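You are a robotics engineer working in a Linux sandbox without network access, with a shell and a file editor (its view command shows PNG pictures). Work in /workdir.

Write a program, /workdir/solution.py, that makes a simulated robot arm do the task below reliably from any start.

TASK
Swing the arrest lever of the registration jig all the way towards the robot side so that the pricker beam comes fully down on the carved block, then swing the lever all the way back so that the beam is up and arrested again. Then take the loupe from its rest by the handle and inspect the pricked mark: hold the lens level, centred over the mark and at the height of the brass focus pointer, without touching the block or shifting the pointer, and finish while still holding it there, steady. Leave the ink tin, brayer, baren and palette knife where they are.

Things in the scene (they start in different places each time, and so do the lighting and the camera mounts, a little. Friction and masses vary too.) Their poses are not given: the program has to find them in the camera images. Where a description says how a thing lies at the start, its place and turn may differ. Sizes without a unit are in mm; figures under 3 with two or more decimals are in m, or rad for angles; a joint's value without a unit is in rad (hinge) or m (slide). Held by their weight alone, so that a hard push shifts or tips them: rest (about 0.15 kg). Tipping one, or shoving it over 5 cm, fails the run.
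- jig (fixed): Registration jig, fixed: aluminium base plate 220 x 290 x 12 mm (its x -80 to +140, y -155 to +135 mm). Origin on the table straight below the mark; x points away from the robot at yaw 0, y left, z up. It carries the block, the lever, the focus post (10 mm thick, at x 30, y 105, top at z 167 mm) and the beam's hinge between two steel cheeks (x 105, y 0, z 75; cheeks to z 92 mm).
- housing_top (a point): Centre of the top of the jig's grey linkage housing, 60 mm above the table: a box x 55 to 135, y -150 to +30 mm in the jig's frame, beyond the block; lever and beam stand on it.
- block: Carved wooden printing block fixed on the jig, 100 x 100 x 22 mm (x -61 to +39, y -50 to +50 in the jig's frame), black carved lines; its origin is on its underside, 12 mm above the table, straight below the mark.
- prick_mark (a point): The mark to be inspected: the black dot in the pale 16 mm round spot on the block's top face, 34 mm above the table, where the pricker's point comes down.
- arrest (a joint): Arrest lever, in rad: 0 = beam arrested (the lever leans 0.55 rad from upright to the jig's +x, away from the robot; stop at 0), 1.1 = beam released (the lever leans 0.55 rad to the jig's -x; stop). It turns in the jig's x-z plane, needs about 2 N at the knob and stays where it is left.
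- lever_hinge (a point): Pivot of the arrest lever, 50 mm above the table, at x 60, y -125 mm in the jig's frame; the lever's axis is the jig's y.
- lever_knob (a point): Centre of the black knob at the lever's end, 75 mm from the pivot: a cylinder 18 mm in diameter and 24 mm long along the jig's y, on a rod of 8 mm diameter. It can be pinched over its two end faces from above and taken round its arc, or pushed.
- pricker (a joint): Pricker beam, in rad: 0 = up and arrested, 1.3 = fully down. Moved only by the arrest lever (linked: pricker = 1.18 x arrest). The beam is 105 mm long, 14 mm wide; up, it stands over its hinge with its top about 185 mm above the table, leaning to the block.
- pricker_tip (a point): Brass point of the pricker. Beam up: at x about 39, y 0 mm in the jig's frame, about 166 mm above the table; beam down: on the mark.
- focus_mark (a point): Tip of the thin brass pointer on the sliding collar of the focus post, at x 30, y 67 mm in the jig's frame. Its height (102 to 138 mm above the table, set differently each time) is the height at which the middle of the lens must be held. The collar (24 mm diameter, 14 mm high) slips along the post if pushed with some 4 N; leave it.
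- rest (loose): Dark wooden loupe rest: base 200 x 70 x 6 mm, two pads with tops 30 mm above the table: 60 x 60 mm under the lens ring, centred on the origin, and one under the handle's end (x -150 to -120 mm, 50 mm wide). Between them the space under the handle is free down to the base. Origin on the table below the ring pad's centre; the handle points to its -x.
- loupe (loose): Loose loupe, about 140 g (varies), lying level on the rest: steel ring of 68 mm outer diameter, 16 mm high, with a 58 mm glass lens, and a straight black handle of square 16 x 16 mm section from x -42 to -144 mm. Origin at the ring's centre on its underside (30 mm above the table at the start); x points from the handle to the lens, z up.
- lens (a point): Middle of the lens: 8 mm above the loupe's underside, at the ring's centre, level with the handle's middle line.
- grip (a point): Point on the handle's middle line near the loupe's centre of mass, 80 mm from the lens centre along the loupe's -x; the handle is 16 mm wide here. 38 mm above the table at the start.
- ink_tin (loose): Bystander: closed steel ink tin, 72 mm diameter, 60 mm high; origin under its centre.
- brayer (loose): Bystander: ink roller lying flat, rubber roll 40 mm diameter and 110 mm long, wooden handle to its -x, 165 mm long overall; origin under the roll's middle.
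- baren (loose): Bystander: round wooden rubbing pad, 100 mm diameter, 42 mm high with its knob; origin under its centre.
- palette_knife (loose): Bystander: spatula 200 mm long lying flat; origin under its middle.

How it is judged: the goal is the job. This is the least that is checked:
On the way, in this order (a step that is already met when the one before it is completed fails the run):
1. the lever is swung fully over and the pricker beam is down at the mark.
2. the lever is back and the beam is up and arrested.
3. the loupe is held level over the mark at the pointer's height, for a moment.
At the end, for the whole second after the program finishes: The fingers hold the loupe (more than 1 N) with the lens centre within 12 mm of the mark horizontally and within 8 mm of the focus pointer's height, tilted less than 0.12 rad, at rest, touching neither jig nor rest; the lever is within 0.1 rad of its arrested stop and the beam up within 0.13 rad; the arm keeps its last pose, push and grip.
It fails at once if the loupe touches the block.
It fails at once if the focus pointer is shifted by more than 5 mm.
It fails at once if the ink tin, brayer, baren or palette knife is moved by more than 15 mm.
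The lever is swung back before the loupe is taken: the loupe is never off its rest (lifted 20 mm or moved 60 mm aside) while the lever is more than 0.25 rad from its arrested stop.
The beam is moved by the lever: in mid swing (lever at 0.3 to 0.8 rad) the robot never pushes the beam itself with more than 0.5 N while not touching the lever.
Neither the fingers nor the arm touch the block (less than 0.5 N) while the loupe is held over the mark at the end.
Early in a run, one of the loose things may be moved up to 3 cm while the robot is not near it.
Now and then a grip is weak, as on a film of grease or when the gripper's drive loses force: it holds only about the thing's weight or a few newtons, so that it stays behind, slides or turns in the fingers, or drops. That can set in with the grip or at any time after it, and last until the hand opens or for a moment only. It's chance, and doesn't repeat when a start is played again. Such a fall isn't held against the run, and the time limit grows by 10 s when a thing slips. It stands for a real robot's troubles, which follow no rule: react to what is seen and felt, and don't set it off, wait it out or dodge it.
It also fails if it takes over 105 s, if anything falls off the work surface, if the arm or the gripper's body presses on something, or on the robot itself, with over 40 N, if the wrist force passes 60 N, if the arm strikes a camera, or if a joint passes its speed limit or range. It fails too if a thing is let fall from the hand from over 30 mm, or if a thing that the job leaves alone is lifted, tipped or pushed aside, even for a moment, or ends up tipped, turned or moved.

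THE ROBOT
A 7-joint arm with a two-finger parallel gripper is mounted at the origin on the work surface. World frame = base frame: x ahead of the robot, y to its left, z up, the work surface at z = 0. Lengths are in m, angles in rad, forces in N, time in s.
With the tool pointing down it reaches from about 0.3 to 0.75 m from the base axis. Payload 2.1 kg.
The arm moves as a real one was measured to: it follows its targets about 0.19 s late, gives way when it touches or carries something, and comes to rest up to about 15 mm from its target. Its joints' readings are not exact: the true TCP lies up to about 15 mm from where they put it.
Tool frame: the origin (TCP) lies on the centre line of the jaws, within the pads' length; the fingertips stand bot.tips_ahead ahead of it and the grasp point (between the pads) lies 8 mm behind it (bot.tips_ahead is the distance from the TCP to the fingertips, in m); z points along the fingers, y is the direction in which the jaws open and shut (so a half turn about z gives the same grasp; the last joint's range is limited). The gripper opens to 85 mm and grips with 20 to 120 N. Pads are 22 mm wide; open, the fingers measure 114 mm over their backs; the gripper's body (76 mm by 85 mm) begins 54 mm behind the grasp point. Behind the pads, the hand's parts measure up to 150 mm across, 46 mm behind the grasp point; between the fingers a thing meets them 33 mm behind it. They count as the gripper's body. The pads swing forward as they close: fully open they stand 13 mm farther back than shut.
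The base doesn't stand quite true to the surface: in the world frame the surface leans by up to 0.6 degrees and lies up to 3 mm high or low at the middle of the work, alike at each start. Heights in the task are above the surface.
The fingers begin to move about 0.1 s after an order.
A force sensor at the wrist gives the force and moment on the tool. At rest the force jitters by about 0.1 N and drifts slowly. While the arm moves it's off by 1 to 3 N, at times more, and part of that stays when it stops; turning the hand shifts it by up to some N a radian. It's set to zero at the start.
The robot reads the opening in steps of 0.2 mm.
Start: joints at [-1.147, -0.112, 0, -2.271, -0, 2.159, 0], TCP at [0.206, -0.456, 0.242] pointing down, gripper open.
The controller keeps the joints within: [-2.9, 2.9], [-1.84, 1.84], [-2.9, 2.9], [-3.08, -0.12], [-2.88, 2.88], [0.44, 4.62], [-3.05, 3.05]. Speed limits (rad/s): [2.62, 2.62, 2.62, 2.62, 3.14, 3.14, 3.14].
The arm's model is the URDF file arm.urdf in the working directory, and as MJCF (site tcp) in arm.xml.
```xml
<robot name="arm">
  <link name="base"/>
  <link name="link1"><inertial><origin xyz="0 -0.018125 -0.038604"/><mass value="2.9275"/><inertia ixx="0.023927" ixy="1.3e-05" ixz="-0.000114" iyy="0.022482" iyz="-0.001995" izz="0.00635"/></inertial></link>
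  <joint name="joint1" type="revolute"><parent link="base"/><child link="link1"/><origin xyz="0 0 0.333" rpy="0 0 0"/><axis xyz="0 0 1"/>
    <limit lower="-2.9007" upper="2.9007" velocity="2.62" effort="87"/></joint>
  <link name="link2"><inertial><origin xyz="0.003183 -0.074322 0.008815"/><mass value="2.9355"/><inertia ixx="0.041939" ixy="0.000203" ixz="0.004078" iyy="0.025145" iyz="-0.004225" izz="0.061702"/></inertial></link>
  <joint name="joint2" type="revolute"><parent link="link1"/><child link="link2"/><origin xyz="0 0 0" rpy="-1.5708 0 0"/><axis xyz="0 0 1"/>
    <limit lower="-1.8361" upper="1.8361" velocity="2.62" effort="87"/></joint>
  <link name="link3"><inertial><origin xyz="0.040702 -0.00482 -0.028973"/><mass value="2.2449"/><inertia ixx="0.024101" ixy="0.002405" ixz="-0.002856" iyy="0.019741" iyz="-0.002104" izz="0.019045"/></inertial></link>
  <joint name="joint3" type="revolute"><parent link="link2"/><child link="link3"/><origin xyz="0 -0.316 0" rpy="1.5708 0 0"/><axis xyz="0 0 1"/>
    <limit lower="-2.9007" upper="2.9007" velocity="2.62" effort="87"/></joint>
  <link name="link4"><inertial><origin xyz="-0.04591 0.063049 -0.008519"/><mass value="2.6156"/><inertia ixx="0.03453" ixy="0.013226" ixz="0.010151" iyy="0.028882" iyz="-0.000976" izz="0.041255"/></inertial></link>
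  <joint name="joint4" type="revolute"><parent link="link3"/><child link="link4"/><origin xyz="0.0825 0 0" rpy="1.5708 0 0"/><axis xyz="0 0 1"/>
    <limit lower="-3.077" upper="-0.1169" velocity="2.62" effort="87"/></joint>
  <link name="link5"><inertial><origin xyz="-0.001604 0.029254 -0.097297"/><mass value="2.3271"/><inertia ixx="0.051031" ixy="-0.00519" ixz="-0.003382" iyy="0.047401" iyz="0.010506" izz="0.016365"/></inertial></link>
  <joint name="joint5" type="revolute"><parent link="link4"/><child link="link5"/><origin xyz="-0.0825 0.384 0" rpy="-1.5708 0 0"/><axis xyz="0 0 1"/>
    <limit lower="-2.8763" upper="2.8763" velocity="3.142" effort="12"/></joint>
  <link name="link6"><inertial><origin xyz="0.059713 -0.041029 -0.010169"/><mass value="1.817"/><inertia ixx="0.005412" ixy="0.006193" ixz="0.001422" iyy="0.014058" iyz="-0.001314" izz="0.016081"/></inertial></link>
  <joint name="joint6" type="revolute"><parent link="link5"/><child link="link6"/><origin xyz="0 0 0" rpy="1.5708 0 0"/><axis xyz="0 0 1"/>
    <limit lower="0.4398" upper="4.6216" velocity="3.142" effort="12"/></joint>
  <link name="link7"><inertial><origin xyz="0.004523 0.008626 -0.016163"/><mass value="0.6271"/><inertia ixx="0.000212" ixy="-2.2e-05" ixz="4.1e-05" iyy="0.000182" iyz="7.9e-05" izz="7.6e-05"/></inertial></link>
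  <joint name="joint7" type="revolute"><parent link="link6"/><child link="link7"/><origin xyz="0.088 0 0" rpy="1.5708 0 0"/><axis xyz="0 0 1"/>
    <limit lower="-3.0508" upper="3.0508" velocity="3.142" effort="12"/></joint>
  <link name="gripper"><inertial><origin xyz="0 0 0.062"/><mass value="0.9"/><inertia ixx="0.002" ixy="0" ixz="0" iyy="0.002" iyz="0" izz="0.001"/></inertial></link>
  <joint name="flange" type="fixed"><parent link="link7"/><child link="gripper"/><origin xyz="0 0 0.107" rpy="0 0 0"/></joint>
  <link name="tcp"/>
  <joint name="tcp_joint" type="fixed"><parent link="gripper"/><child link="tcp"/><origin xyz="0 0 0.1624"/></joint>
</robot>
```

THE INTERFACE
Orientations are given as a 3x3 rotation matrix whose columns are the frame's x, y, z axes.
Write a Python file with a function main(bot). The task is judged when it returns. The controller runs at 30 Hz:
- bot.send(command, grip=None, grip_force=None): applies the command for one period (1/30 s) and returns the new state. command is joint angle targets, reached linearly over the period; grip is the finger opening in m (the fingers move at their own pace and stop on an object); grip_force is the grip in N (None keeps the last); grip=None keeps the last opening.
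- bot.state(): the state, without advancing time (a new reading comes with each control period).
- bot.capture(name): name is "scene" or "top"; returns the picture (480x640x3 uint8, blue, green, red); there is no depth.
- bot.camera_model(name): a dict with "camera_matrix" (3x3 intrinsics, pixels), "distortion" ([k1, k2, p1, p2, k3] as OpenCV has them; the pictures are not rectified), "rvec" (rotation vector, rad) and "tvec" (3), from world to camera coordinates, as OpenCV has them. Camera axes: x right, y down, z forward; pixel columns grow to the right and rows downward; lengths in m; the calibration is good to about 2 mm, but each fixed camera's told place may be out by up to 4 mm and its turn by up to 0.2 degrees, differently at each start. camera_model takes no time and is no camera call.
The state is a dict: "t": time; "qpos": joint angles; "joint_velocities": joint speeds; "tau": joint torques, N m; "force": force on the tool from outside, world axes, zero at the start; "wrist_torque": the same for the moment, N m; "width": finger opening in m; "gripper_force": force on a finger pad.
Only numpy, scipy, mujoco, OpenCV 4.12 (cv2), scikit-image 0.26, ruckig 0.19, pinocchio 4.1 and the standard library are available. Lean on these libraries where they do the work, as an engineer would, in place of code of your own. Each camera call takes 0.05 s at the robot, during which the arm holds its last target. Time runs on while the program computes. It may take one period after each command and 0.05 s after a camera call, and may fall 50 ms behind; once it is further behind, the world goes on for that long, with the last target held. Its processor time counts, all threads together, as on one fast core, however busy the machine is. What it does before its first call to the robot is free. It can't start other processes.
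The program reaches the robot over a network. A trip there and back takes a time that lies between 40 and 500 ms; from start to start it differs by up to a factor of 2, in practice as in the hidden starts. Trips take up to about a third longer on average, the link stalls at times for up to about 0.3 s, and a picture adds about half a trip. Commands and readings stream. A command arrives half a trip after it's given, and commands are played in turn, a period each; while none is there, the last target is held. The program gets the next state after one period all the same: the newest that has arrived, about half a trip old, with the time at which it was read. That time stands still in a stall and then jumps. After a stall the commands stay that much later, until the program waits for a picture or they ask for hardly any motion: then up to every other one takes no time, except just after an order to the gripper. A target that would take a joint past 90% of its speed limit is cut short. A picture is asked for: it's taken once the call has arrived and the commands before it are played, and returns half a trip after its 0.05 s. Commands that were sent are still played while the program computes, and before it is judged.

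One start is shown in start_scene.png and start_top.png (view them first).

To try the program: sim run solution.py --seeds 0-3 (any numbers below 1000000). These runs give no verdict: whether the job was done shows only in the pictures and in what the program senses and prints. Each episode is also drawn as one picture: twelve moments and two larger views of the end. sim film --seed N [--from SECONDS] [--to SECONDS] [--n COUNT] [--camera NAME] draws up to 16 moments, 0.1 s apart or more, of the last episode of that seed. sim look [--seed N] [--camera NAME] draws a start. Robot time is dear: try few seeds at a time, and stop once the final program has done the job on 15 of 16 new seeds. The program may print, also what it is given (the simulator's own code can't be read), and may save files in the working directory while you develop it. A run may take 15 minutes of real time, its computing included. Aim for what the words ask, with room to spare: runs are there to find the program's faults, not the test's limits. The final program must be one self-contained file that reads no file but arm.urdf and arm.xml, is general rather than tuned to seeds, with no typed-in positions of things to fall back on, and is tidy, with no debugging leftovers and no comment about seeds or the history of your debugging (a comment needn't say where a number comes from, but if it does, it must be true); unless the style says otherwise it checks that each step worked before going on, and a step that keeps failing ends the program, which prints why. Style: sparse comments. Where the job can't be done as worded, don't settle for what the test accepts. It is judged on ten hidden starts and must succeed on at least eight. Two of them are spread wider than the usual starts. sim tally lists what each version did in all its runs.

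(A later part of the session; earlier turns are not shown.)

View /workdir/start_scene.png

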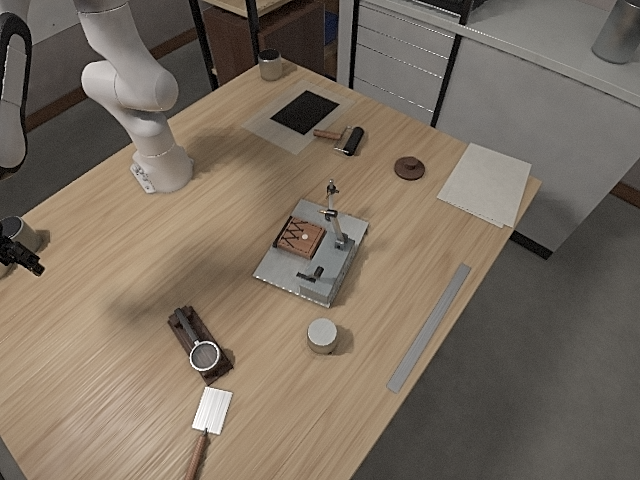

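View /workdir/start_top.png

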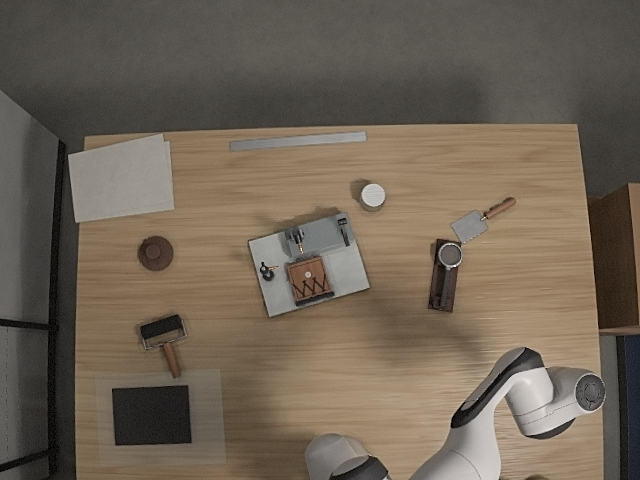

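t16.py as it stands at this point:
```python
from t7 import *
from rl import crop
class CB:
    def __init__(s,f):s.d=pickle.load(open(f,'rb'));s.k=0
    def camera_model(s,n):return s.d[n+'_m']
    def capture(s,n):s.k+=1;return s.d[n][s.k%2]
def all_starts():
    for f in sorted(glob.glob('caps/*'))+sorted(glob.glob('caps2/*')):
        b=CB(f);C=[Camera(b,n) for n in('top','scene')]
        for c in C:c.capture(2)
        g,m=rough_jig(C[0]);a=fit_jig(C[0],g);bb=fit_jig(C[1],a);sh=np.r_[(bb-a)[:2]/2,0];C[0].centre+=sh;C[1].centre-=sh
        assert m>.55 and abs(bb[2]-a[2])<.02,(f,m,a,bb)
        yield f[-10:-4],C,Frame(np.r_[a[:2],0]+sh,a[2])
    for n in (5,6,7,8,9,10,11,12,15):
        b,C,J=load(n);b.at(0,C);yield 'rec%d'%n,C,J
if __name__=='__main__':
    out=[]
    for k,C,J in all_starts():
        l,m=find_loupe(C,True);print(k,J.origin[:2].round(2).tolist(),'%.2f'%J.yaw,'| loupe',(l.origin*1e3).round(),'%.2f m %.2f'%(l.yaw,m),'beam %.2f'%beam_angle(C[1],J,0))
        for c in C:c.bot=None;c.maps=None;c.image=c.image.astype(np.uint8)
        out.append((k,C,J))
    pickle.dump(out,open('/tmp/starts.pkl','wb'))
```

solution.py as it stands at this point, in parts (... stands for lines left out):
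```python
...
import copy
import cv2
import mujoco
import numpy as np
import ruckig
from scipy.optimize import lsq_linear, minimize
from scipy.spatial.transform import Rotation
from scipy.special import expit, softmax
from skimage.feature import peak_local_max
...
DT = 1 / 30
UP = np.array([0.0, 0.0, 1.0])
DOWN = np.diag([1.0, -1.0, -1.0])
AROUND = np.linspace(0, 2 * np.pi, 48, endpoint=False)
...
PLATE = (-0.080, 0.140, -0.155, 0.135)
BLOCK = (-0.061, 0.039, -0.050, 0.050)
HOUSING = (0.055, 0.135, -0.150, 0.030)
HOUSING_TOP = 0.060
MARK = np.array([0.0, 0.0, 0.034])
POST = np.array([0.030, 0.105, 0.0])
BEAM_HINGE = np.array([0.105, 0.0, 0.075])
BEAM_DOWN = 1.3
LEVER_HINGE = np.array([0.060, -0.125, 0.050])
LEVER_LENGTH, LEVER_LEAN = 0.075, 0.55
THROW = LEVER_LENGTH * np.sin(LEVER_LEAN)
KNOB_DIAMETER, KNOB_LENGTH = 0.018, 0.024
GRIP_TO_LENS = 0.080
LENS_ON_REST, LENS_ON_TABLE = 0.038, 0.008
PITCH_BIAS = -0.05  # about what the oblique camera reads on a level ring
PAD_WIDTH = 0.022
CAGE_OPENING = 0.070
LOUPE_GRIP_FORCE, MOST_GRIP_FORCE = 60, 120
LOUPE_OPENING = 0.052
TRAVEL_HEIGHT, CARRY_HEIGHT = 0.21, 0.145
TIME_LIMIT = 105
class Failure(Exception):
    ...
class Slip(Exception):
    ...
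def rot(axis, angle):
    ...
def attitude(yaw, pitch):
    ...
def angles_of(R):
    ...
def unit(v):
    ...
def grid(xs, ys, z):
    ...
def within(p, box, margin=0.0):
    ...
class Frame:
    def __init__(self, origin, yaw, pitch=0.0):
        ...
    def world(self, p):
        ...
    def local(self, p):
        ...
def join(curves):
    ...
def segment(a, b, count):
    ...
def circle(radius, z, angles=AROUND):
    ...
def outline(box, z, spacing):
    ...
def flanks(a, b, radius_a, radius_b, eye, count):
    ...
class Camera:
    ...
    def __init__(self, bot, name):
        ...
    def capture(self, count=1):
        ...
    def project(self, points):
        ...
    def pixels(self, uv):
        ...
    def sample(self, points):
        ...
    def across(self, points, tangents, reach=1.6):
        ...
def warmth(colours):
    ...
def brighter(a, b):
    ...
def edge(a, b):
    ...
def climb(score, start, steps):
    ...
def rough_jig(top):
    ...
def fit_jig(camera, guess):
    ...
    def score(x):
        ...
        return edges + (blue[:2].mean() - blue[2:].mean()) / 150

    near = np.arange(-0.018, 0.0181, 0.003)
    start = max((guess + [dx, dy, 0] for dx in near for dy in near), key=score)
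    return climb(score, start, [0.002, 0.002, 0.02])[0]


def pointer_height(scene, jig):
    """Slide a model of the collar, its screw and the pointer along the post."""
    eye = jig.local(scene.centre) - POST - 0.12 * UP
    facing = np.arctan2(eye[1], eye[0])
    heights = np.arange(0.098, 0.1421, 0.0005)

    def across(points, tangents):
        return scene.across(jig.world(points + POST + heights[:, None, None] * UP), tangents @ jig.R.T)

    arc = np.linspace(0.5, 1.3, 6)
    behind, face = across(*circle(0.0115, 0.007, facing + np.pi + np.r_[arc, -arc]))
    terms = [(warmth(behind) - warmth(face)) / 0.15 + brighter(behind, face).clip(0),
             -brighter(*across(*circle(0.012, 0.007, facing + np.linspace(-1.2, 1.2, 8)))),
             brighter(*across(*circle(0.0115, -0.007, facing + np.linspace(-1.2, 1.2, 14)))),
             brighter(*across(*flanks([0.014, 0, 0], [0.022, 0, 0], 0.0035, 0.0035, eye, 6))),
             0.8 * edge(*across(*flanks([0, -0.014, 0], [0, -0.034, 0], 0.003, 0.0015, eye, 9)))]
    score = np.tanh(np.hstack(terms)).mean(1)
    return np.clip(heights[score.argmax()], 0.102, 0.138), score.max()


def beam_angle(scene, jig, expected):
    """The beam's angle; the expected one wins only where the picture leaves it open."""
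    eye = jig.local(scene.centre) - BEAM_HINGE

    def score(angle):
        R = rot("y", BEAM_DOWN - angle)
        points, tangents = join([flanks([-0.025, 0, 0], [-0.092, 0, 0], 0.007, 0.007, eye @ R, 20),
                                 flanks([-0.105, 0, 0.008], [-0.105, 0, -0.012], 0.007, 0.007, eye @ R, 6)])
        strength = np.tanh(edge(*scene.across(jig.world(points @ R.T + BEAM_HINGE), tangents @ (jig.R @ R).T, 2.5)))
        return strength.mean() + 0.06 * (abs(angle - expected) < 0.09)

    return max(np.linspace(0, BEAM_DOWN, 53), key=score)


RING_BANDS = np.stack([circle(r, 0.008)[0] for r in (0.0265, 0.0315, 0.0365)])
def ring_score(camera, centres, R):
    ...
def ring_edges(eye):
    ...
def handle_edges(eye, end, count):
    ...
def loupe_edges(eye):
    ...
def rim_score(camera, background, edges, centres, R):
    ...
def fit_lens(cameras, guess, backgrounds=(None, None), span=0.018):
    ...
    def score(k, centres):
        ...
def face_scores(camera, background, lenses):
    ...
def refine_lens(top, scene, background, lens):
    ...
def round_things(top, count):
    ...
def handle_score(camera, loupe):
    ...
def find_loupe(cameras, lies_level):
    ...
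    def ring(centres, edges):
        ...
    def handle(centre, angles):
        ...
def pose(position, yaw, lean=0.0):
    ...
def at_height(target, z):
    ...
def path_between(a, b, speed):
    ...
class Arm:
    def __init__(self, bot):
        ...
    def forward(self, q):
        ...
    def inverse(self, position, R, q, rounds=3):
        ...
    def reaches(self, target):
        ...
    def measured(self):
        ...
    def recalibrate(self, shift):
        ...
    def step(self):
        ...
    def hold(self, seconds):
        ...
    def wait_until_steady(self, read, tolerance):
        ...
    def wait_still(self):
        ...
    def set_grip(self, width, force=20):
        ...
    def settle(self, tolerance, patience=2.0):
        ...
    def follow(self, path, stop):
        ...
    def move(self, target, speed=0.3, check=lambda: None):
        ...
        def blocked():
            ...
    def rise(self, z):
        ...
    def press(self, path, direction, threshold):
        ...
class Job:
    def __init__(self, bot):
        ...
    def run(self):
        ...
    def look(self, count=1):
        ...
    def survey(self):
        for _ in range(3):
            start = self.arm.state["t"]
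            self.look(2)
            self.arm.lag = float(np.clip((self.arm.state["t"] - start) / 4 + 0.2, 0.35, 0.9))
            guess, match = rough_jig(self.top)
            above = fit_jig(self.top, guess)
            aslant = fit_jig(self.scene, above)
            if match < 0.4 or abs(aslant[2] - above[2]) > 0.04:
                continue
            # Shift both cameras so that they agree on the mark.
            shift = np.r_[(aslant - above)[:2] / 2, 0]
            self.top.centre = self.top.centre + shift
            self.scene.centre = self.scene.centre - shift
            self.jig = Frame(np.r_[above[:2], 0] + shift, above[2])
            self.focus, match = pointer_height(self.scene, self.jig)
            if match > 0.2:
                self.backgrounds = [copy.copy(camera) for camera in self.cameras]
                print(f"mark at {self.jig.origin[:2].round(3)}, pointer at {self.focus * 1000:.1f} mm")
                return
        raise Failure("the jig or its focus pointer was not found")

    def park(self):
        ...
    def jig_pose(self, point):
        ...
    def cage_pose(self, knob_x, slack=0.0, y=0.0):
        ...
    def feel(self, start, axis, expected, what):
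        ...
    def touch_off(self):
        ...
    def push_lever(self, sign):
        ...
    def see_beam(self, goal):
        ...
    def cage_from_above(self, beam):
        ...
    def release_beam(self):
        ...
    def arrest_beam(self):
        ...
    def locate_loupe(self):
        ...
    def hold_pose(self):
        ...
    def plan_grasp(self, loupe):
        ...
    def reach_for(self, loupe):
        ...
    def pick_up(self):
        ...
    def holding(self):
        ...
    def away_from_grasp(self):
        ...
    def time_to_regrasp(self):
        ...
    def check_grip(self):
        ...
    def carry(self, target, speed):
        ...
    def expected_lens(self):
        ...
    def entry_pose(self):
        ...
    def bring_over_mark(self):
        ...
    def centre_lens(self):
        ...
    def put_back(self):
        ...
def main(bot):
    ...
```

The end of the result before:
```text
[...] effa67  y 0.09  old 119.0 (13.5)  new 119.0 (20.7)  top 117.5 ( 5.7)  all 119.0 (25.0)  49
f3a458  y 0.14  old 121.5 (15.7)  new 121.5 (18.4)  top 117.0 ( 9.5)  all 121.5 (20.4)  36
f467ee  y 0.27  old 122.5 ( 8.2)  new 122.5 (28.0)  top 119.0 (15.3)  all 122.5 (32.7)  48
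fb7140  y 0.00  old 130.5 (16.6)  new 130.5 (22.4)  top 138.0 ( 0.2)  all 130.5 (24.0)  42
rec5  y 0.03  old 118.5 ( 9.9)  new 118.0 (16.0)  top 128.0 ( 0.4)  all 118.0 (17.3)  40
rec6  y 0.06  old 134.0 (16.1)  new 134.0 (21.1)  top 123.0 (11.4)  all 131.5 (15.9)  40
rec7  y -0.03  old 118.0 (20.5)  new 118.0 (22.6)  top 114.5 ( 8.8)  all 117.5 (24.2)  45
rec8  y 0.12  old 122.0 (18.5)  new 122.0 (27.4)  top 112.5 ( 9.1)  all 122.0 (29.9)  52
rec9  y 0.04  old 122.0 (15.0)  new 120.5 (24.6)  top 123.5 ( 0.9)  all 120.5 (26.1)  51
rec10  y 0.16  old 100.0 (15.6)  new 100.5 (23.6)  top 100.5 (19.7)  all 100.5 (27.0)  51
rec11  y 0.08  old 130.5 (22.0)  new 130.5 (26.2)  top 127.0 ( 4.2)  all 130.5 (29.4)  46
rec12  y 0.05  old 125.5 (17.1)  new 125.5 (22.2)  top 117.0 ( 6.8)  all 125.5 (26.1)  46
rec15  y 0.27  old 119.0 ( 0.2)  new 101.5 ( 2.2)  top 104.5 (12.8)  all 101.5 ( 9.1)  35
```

```bash
cd /workdir; python - <<'E'
s=open('solution.py').read()
def rep(a,b):
    global s
    assert s.count(a)==1,(s.count(a),a)
    s=s.replace(a,b)
def between(a,b,new):
    global s
    i=s.index(a);j=s.index(b,i);s=s[:i]+new+s[j:]
between("def pointer_height","def beam_angle",'''def collar_votes(camera, jig, heights):
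    """Evidence, per height, for each part of the collar, its screw and the pointer."""
    eye = jig.local(camera.centre) - POST - 0.12 * UP
    facing = np.arctan2(eye[1], eye[0])

    def placed(points):
        return jig.world(points + POST + heights[:, None, None] * UP)

    def across(points, tangents):
        return camera.across(placed(points), tangents @ jig.R.T)

    back, sides = np.linspace(0.5, 1.3, 6), np.linspace(0.8, 2.2, 6)
    behind, face = across(*circle(0.0115, 0.007, facing + np.pi + np.r_[back, -back]))
    body = camera.sample(placed(np.vstack([circle(0.0085, 0.007, facing + np.r_[sides, -sides])[0],
                                           circle(0.012, -0.002, facing + np.linspace(-1, 1, 6))[0]])))
    votes = {
        "far rim": (warmth(behind) - warmth(face)) / 0.15 + brighter(behind, face).clip(0),
        "near rim": -brighter(*across(*circle(0.012, 0.007, facing + np.linspace(-1.2, 1.2, 8)))),
        "lower rim": brighter(*across(*circle(0.0115, -0.007, facing + np.linspace(-1.2, 1.2, 14)))),
        "grey body": (22 - body[..., 2] + body[..., 0]) / 25,
        "screw": brighter(*across(*flanks([0.014, 0, 0], [0.022, 0, 0], 0.0035, 0.0035, eye, 6))),
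        "pointer": 0.8 * edge(*across(*flanks([0, -0.014, 0], [0, -0.034, 0], 0.003, 0.0015, eye, 9))),
        "brass": (warmth(camera.sample(placed(np.linspace([0, -0.015, 0], [0, -0.032, 0], 8)))) - 0.05) / 0.15,
    }
    return {part: np.tanh(vote).sum(1) for part, vote in votes.items()}


def pointer_height(top, scene, jig):
    """The oblique view gives the height; the top view's parallax helps where clutter lies behind the post."""
    heights = np.arange(0.098, 0.1421, 0.0005)
    above, aslant = (collar_votes(camera, jig, heights) for camera in (top, scene))
    score = (sum(vote for part, vote in aslant.items() if part != "brass")
             + 0.5 * sum(above[part] for part in ("far rim", "screw", "pointer", "brass")))
    return np.clip(heights[score.argmax()], 0.102, 0.138), score.max()


''')
rep("pointer_height(self.scene, self.jig)\n            if match > 0.2:","pointer_height(self.top, self.scene, self.jig)\n            if match > 18:")
open('solution.py','w').write(s)
E
python - <<'E'
from t16 import *
S=pickle.load(open('/tmp/starts.pkl','rb'));r=[]
for k,C,J in S:
    if k not in('cf1a17','e7ef84','8be933','bb8262','932dd8','rec15','f3a458','aps/11','rec6','b7a79f','9cd407','612c36'):continue
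    for c in C:c.image=c.image.astype(np.float32)
    h,m=pointer_height(*C,J);print(k,round(h,4),end=' | ');e=J.local(C[1].centre)-POST;f=np.arctan2(e[1],e[0])
    P=np.vstack([circle(.012,.007)[0][::2],circle(.012,-.007,f+np.linspace(-1.5,1.5,10))[0],np.linspace([0,-.012,0],[0,-.038,0],6),np.linspace([.012,0,0],[.024,0,0],3)])+POST+h*UP
    r.append(crop(C[1],J.world(POST+(h+.004)*UP),32,7,J.world(P)))
cv2.imwrite('z.png',np.vstack([np.hstack(r[i:i+4]) for i in(0,4,8)]))
E
```

View /workdir/z.png

```text
aps/11 0.1325 | 612c36 0.1095 | 8be933 0.104 | 932dd8 0.103 | 9cd407 0.108 | b7a79f 0.113 | bb8262 0.115 | cf1a17 0.13 | e7ef84 0.138 | f3a458 0.1215 | rec6 0.1315 | rec15 0.102 |
```

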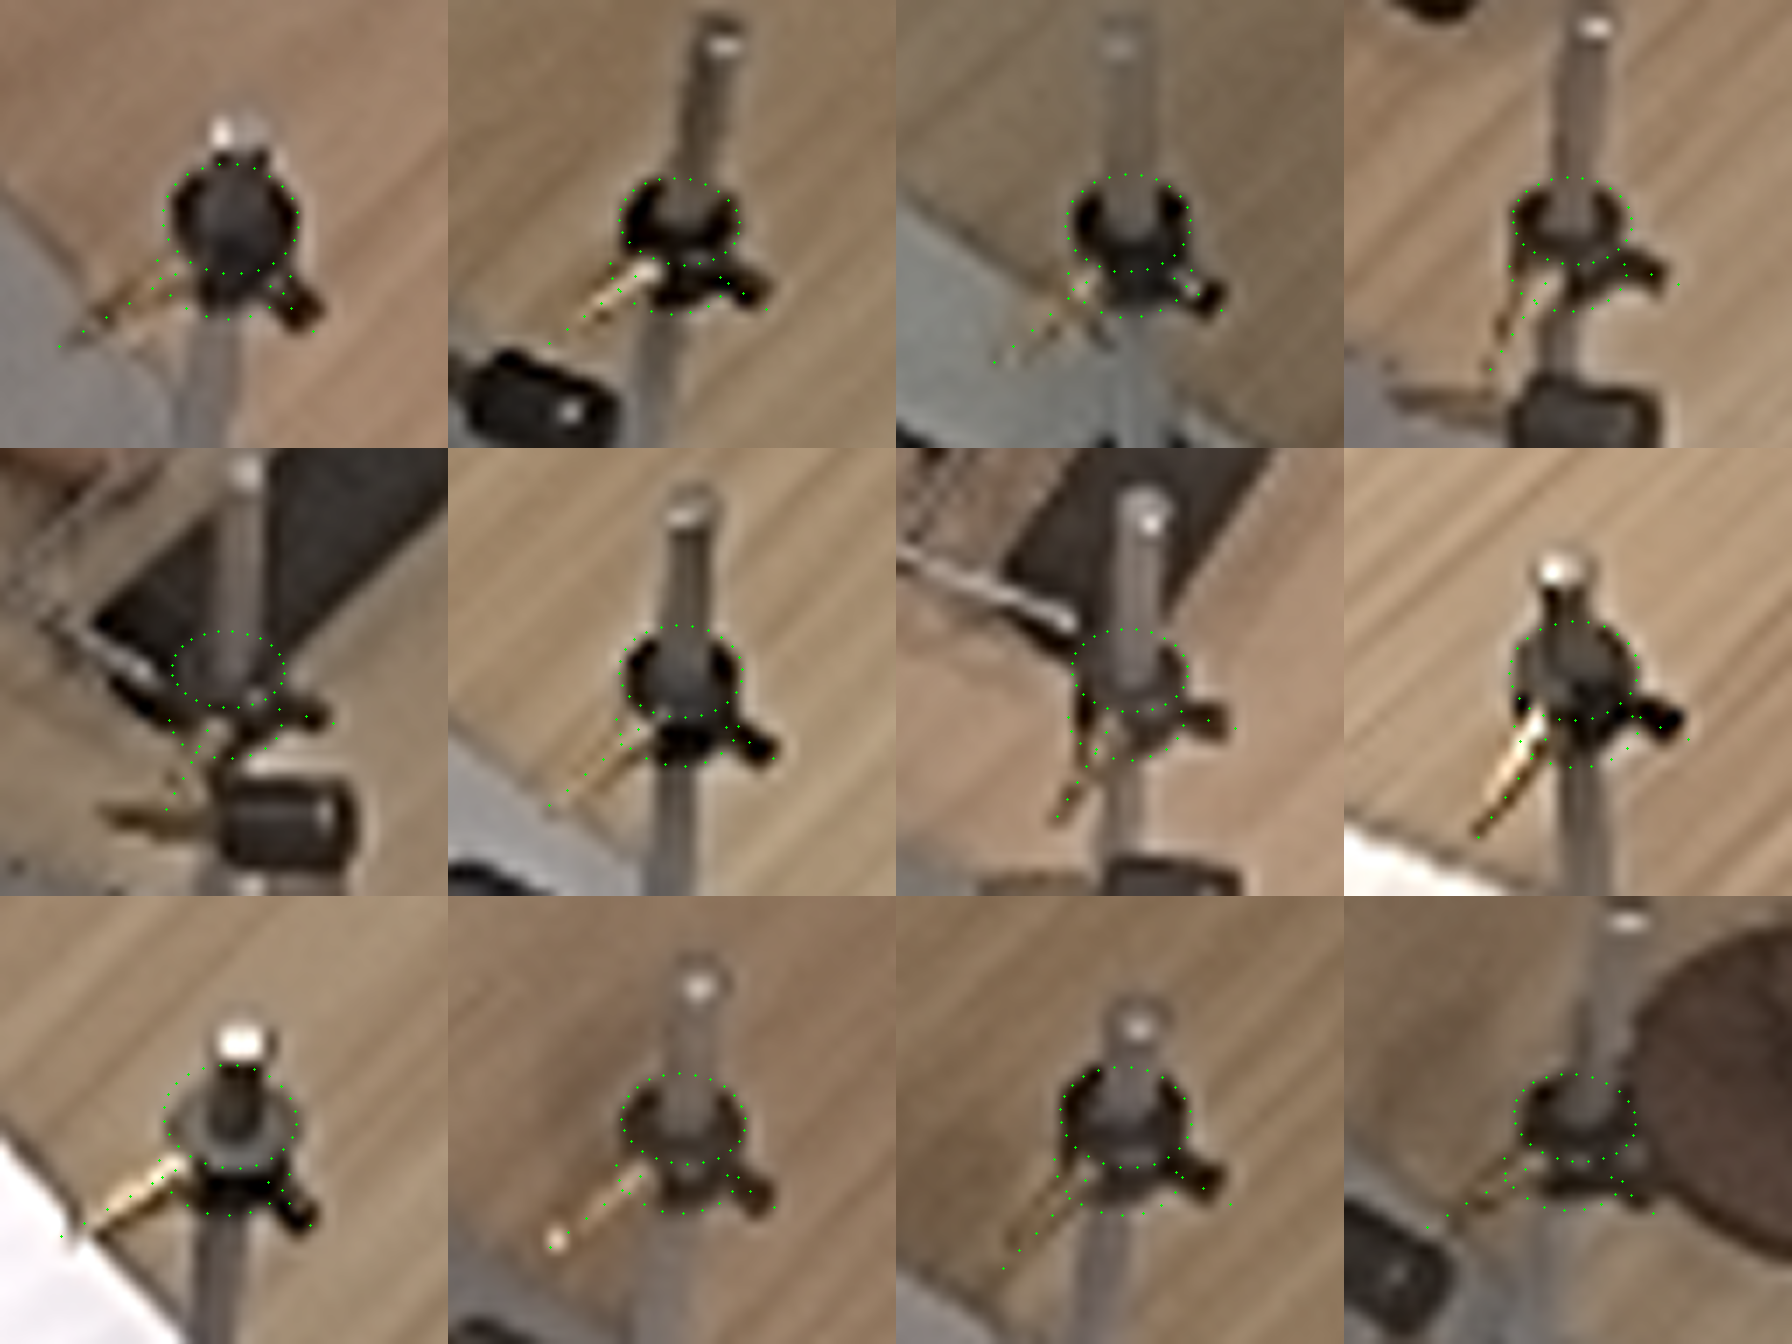

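```bash
cd /workdir; awk 'length>120{print FILENAME": "FNR": "length}' solution.py; grep -n "DBG\|seed" solution.py; sim run solution.py --seeds 200-207
```

```text
solution.py: 354: 123
solution.py: 478: 126
seed 200: ran (60.94 s, 0.97 s of it while the program computed)
  peaks (forces smoothed over 0.04 s; joint_speed as a share of its limit): {'wrist_N': 12.89, 'joint_speed': 0.35}
  printed:
    mark at [0.588 0.118], pointer at 121.5 mm
    24 s: beam seen at 1.25 rad
    34 s: beam seen at 0.00 rad
    59 s: lens held [ 0.1 -0.6  0.2] mm from its goal
seed 201: ran (62.74 s, 1.45 s of it while the program computed)
  peaks (forces smoothed over 0.04 s; joint_speed as a share of its limit): {'wrist_N': 11.35, 'joint_speed': 0.5}
  printed:
    mark at [0.528 0.181], pointer at 126.5 mm
    23 s: beam seen at 1.25 rad
    32 s: beam seen at 0.00 rad
    61 s: lens held [1.4 0.  0.2] mm from its goal
seed 202: ran (56.89 s, 0.98 s of it while the program computed)
  peaks (forces smoothed over 0.04 s; joint_speed as a share of its limit): {'wrist_N': 11.85, 'joint_speed': 0.42}
  printed:
    mark at [0.528 0.153], pointer at 111.5 mm
    24 s: beam seen at 1.28 rad
    32 s: beam seen at 0.03 rad
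    55 s: lens held [ 0.8  1.2 -0.8] mm from its goal
seed 203: ran (67.93 s, 1.53 s of it while the program computed)
  peaks (forces smoothed over 0.04 s; joint_speed as a share of its limit): {'wrist_N': 12.82, 'joint_speed': 0.52}
  printed:
    mark at [0.519 0.033], pointer at 113.0 mm
    26 s: beam seen at 1.25 rad
    35 s: beam seen at 0.03 rad
    66 s: lens held [ 3.3 -0.2 -0.4] mm from its goal
seed 204: ran (64.98 s, 1.02 s of it while the program computed)
  peaks (forces smoothed over 0.04 s; joint_speed as a share of its limit): {'wrist_N': 12.39, 'joint_speed': 0.57}
  printed:
    mark at [0.561 0.173], pointer at 102.0 mm
    25 s: beam seen at 1.23 rad
    35 s: beam seen at 0.00 rad
    63 s: lens held [ 0.3 -0.7 -0.2] mm from its goal
seed 205: ran (58.85 s, 0.99 s of it while the program computed)
  peaks (forces smoothed over 0.04 s; joint_speed as a share of its limit): {'wrist_N': 12.26, 'joint_speed': 0.58}
  printed:
    mark at [0.598 0.074], pointer at 117.0 mm
    24 s: beam seen at 1.25 rad
    33 s: beam seen at 0.00 rad
    57 s: lens held [ 0.9  0.5 -0.9] mm from its goal
seed 206: ran (60.36 s, 1.12 s of it while the program computed)
  peaks (forces smoothed over 0.04 s; joint_speed as a share of its limit): {'wrist_N': 12.27, 'joint_speed': 0.35}
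  printed:
    mark at [0.473 0.153], pointer at 133.0 mm
    23 s: beam seen at 1.28 rad
    33 s: beam seen at 0.03 rad
    59 s: lens held [-0.2 -0.9 -0.9] mm from its goal
seed 207: ran (56.99 s, 0.98 s of it while the program computed)
  peaks (forces smoothed over 0.04 s; joint_speed as a share of its limit): {'wrist_N': 12.66, 'joint_speed': 0.57}
  printed:
    mark at [0.492 0.156], pointer at 130.0 mm
    23 s: beam seen at 1.28 rad
    32 s: beam seen at 0.00 rad
    55 s: lens held [1.4 0.5 0.3] mm from its goal
seed 200 drawn, picture: /workdir/pics/film_82_200.png
seed 201 drawn, picture: /workdir/pics/film_82_201.png
seed 202 drawn, picture: /workdir/pics/film_82_202.png
seed 203 drawn, picture: /workdir/pics/film_82_203.png
seed 204 drawn, picture: /workdir/pics/film_82_204.png
seed 205 drawn, picture: /workdir/pics/film_82_205.png
seed 206 drawn, picture: /workdir/pics/film_82_206.png
seed 207 drawn, picture: /workdir/pics/film_82_207.png
8 run
```

```bash
cd /workdir; sim run solution.py --seeds 208-215 | grep -v drawn; cat > ends.py <<'E'
import cv2,glob,sys,numpy as np
r=[]
for s in range(int(sys.argv[1]),int(sys.argv[2])+1):
    im=cv2.imread(sorted(glob.glob('pics/film_*_%d.png'%s))[-1])[675:]
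    t=np.hstack([im[110:340,110:520],im[90:320,770:1040]]);t=cv2.resize(t,None,fx=1.4,fy=1.4,interpolation=cv2.INTER_CUBIC);cv2.putText(t,str(s),(5,25),0,.8,(0,0,255),2);r.append(t)
cv2.imwrite(sys.argv[3],np.vstack([np.hstack(r[i:i+2]) for i in range(0,len(r),2)]))
E
python ends.py 200 207 z.png; python ends.py 208 215 z2.png
```

View /workdir/z.png

View /workdir/z2.png

```text
seed 208: ran (53.94 s, 1.04 s of it while the program computed)
  peaks (forces smoothed over 0.04 s; joint_speed as a share of its limit): {'wrist_N': 11.17, 'joint_speed': 0.33}
  printed:
    mark at [0.505 0.169], pointer at 136.0 mm
    22 s: beam seen at 1.25 rad
    31 s: beam seen at 0.00 rad
    52 s: lens held [ 0.3 -0.3  0.2] mm from its goal
seed 209: ran (58.33 s, 1.08 s of it while the program computed)
  peaks (forces smoothed over 0.04 s; joint_speed as a share of its limit): {'wrist_N': 12.25, 'joint_speed': 0.34}
  printed:
    mark at [0.558 0.164], pointer at 107.5 mm
    24 s: beam seen at 1.25 rad
    34 s: beam seen at 0.00 rad
    57 s: lens held [-0.1 -0.6  0.7] mm from its goal
seed 210: ran (58.2 s, 0.91 s of it while the program computed)
  peaks (forces smoothed over 0.04 s; joint_speed as a share of its limit): {'wrist_N': 11.89, 'joint_speed': 0.37}
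  printed:
    mark at [0.535 0.207], pointer at 103.5 mm
    23 s: beam seen at 1.28 rad
    32 s: beam seen at 0.00 rad
    57 s: lens held [ 0.9 -0.1  0.9] mm from its goal
seed 211: ran (63.45 s, 1.02 s of it while the program computed)
  peaks (forces smoothed over 0.04 s; joint_speed as a share of its limit): {'wrist_N': 13.21, 'joint_speed': 0.47}
  printed:
    mark at [0.551 0.129], pointer at 137.5 mm
    26 s: beam seen at 1.25 rad
    35 s: beam seen at 0.00 rad
    62 s: lens held [ 2.3  0.5 -0.3] mm from its goal
seed 212: ran (59.41 s, 0.79 s of it while the program computed)
  peaks (forces smoothed over 0.04 s; joint_speed as a share of its limit): {'wrist_N': 12.29, 'joint_speed': 0.57}
  printed:
    mark at [0.503 0.068], pointer at 108.0 mm
    25 s: beam seen at 1.23 rad
    34 s: beam seen at 0.00 rad
    58 s: lens held [ 0.3  0.7 -1.1] mm from its goal
seed 213: ran (58.03 s, 1.03 s of it while the program computed)
  peaks (forces smoothed over 0.04 s; joint_speed as a share of its limit): {'wrist_N': 12.08, 'joint_speed': 0.36}
  printed:
    mark at [0.496 0.183], pointer at 115.0 mm
    23 s: beam seen at 1.28 rad
    33 s: beam seen at 0.00 rad
    56 s: lens held [ 0.6  1.  -0.8] mm from its goal
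seed 214: ran (61.57 s, 0.89 s of it while the program computed)
  peaks (forces smoothed over 0.04 s; joint_speed as a share of its limit): {'wrist_N': 12.2, 'joint_speed': 0.44}
  printed:
    mark at [0.535 0.009], pointer at 118.5 mm
    26 s: beam seen at 1.28 rad
    35 s: beam seen at 0.00 rad
    60 s: lens held [-0.3 -0.  -0.9] mm from its goal
seed 215: ran (58.42 s, 0.82 s of it while the program computed)
  peaks (forces smoothed over 0.04 s; joint_speed as a share of its limit): {'wrist_N': 11.9, 'joint_speed': 0.38}
  printed:
    mark at [0.532 0.122], pointer at 122.0 mm
    25 s: beam seen at 1.25 rad
    33 s: beam seen at 0.03 rad
    57 s: lens held [ 0.7 -0.6  0.9] mm from its goal
8 run
```

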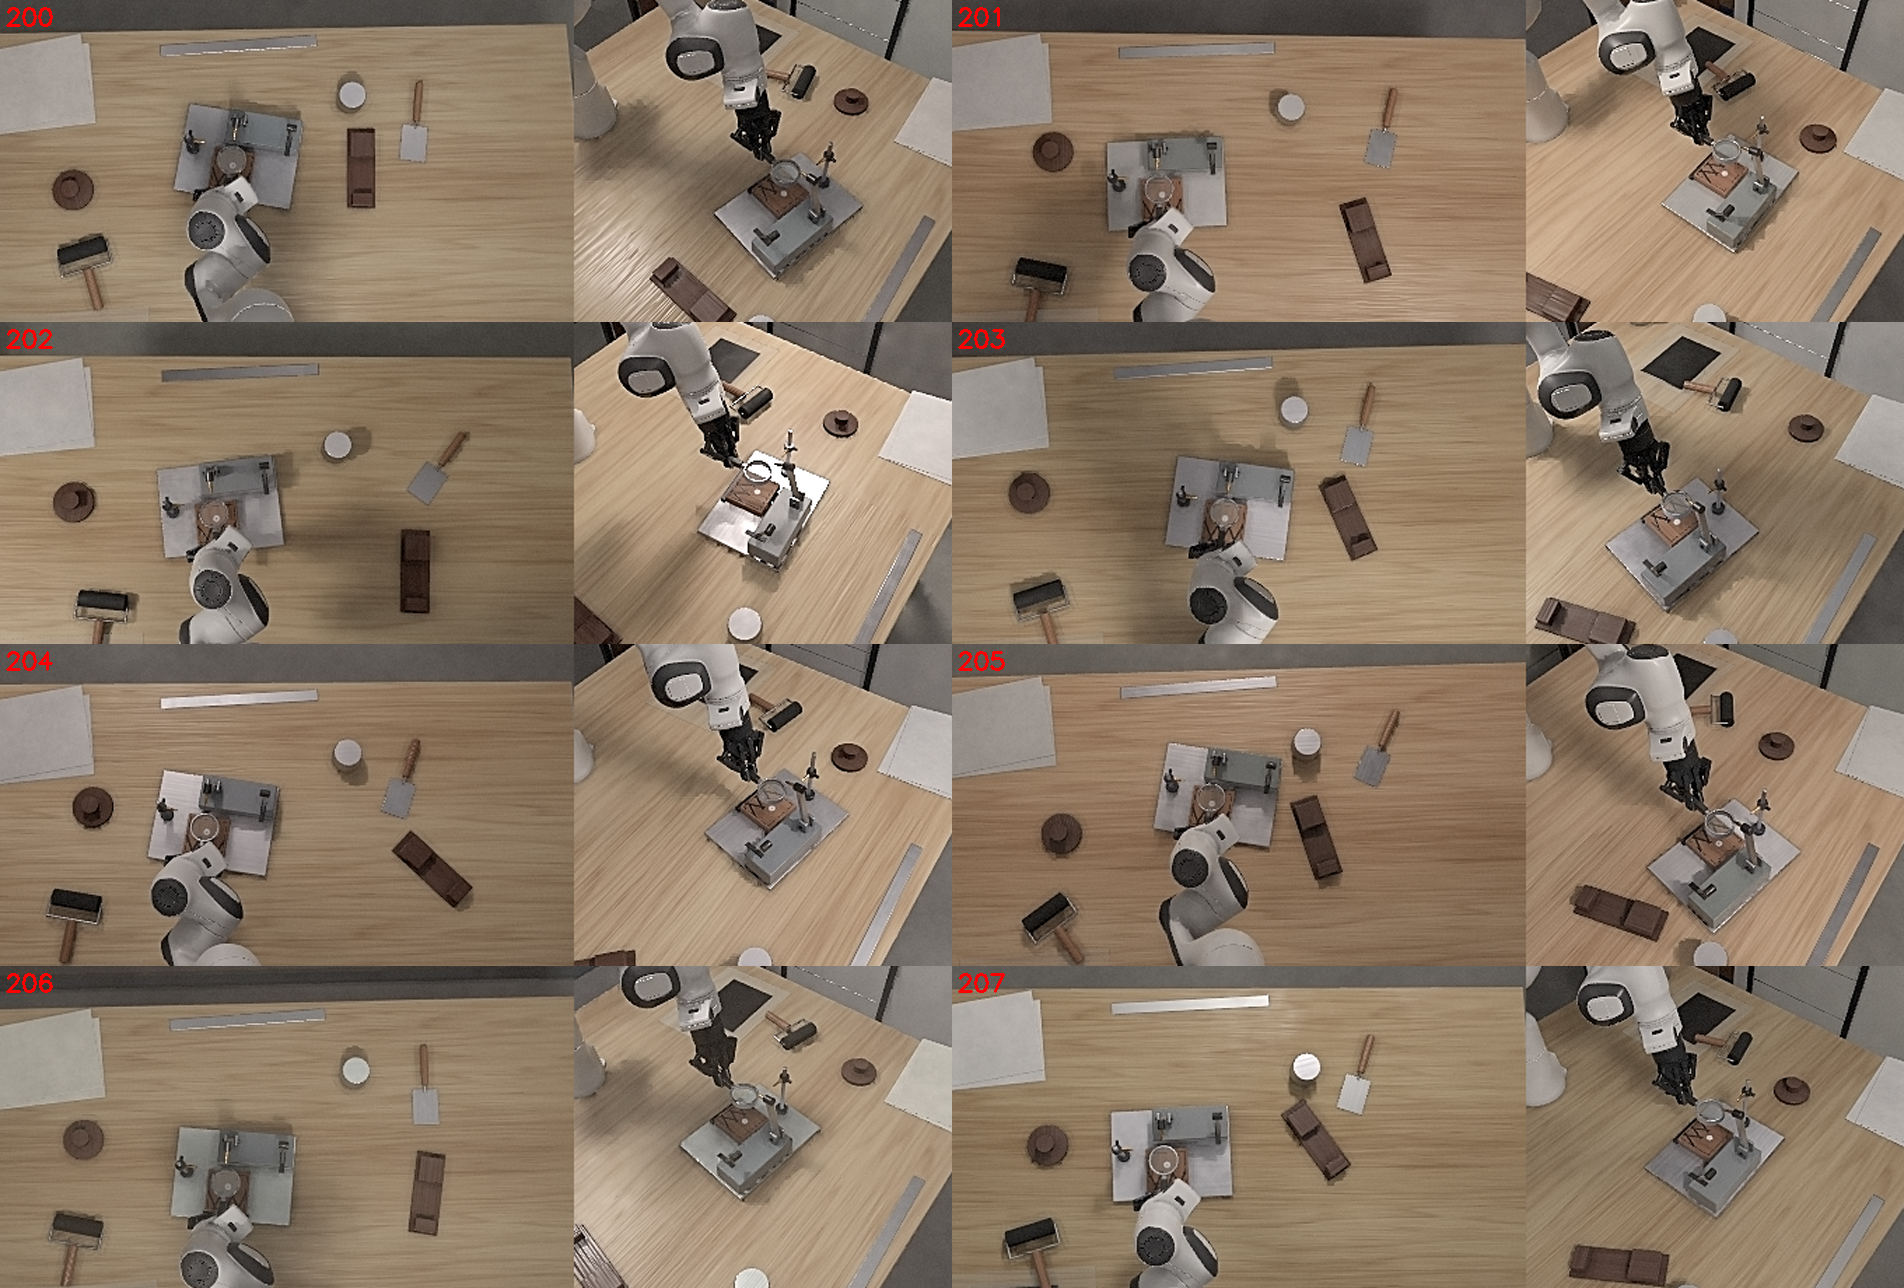

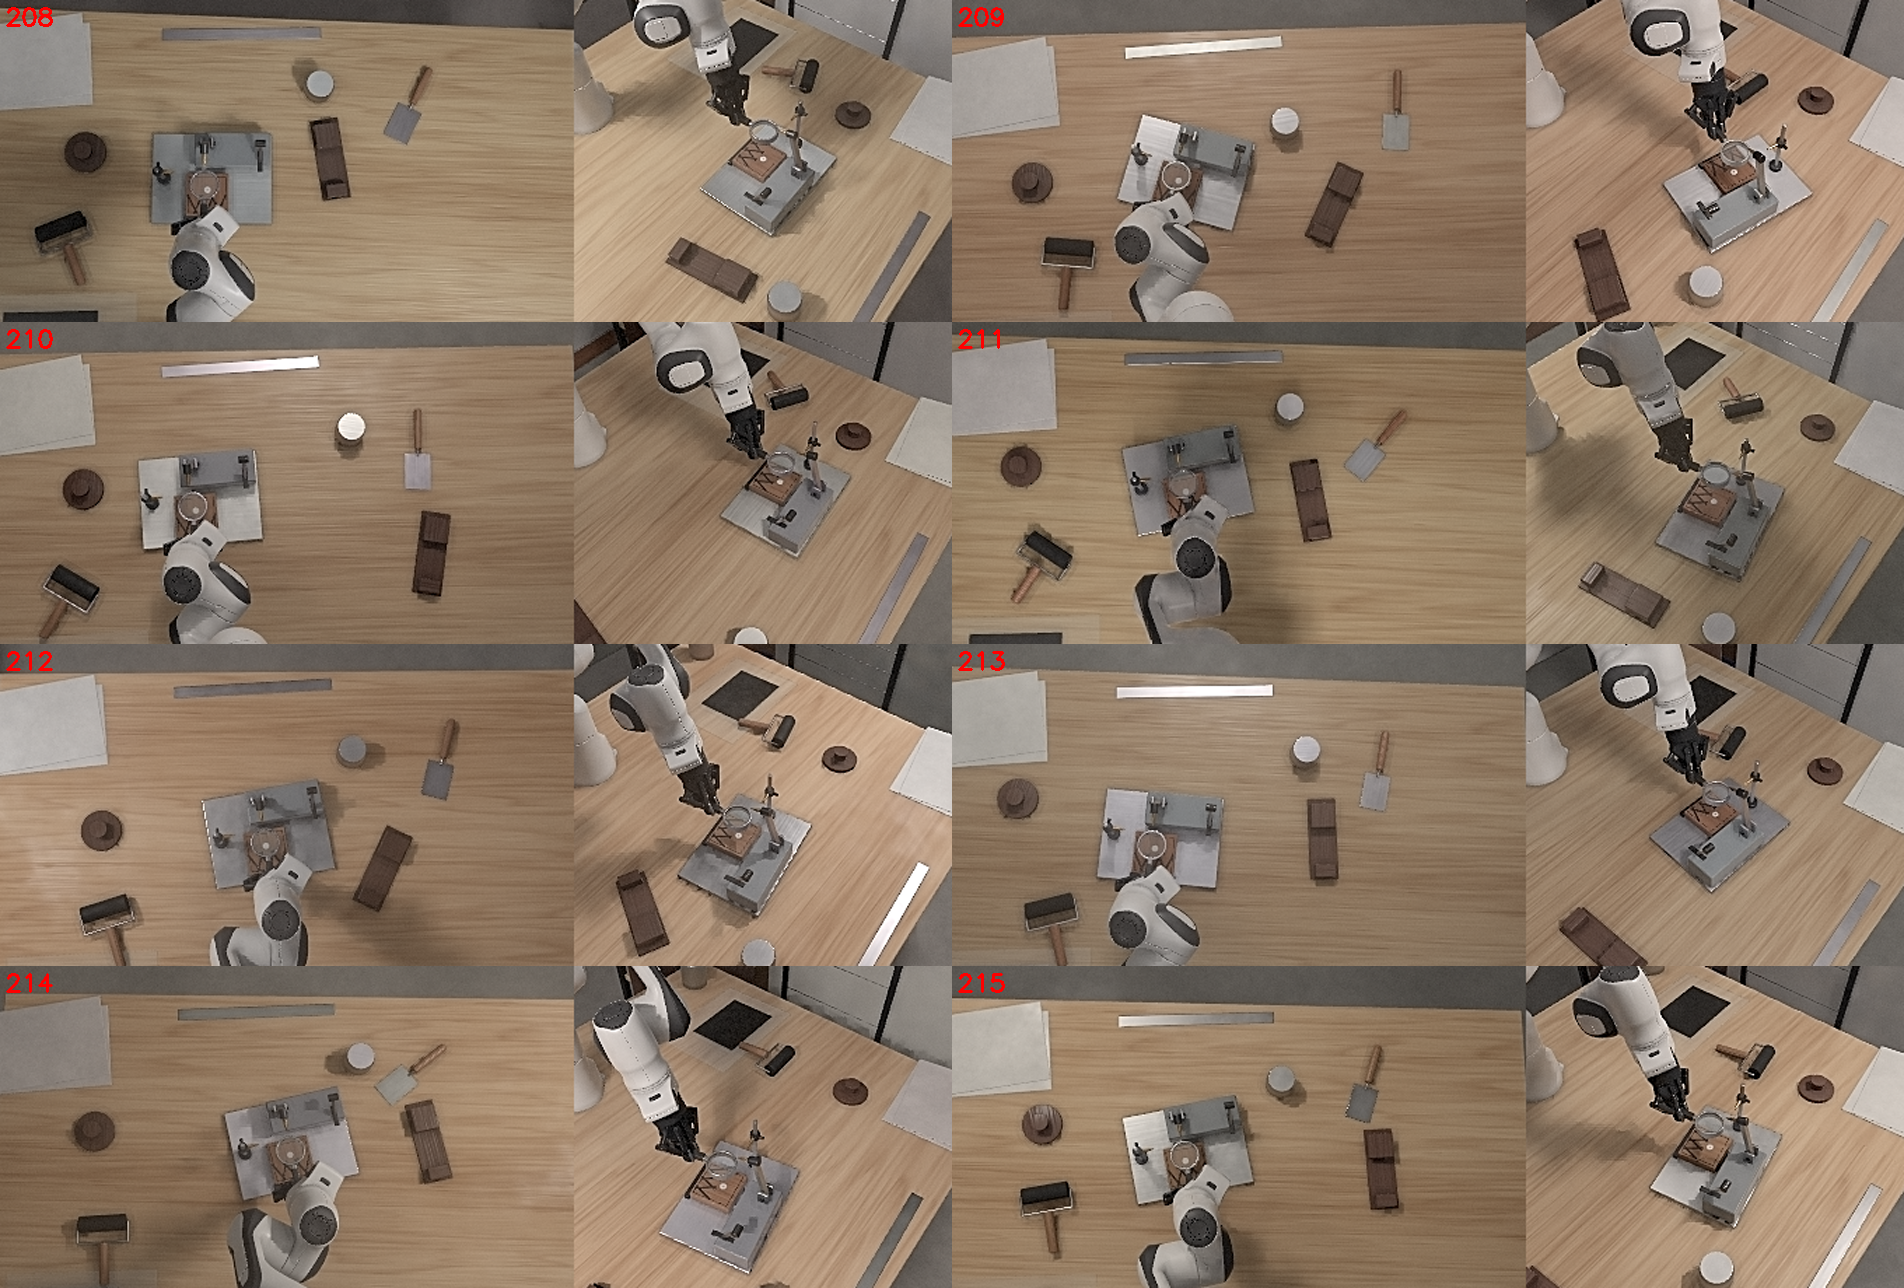

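```bash
cd /workdir; sim tally solution.py | tail -8; grep -n "#" solution.py; python - <<'E'
import ast,re
s=open('solution.py').read();t=ast.parse(s)
names=[n.name for n in ast.walk(t) if isinstance(n,(ast.FunctionDef,ast.ClassDef))]+re.findall(r'\b[A-Z][A-Z_]{2,}\b',s)
print('unused:',{n for n in names if len(re.findall(r'\b'+n+r'\b',s))<2}, 'lines',s.count('\n'))
E
mkdir -p /tmp/dev && mv t*.py cap.py dev*.py drop.py weak.py hook.py vis.py arm.py job.py exp1.py run1.py reg.py rl.py z*.p* m_*.png ends.py scan.pkl caps caps2 e1 rec /tmp/dev/; rm -rf __pycache__; ls
```

```text
version 9, dev.py: 6 runs, on seeds 20-25; peak wrist force 14 N, highest fall 1 mm, largest shift of a thing to be left alone 0 mm
version 10, devdrop.py: 1 runs, on seeds 26; peak wrist force 13 N, highest fall 92 mm, largest shift of a thing to be left alone 0 mm
version 11, devdrop.py: 1 runs, on seeds 27; peak wrist force 12 N, highest fall 74 mm, largest shift of a thing to be left alone 0 mm
version 12, devdrop.py: 1 runs, on seeds 26; peak wrist force 13 N, highest fall 108 mm, largest shift of a thing to be left alone 0 mm
version 13, devdrop.py: 1 runs, on seeds 27; peak wrist force 19 N, highest fall 75 mm, largest shift of a thing to be left alone 0 mm
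version 14, devweak.py: 1 runs, on seeds 28; peak wrist force 12 N, highest fall 0 mm, largest shift of a thing to be left alone 0 mm
version 15, cap.py: 36 runs, on seeds 100-135; peak wrist force 0 N, highest fall 0 mm, largest shift of a thing to be left alone 0 mm
version 16, solution.py as it stands: 16 runs, on seeds 200-215; peak wrist force 13 N, highest fall 0 mm, largest shift of a thing to be left alone 0 mm
20:# The jig, in its own frame.
36:PITCH_BIAS = -0.05  # about what the oblique camera reads on a level ring
54:# Geometry
94:# Model curves, each as (points, tangents)
122:# Vision
412:# Motion. A pose is (x, y, z, yaw, lean) of the TCP; a positive lean tips the wrist backwards.
445:        self.high[3] = -0.6  # short of a straight elbow
448:        self.offset = np.zeros(3)  # TCP by the joint readings minus TCP by the cameras
449:        self.trim = np.zeros(6)  # extra command against friction and sag
568:        self.held = None  # the lens in the hand's frame
569:        self.level_lean = None  # the hand's lean at which the loupe is level
605:            # Shift both cameras so that they agree on the mark.
623:    # Lever
667:        lead = slack + sign * 0.006  # the arm yields under the push
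676:        # Near the stop the fingertip bears on the rod, a little before it would meet the knob.
721:    # Loupe
764:        # Near the table, feel for it, so that the pads have room to swing forward as they close.
838:            # A turn in the fingers shows both in the ring's outline and in its height.
unused: {'main', 'INTER_LINEAR', 'BORDER_REPLICATE', 'TM_CCORR', 'INTER_CUBIC'} lines 889
arm.urdf
arm.xml
pics
solution.py
start_scene.png
start_top.png
```

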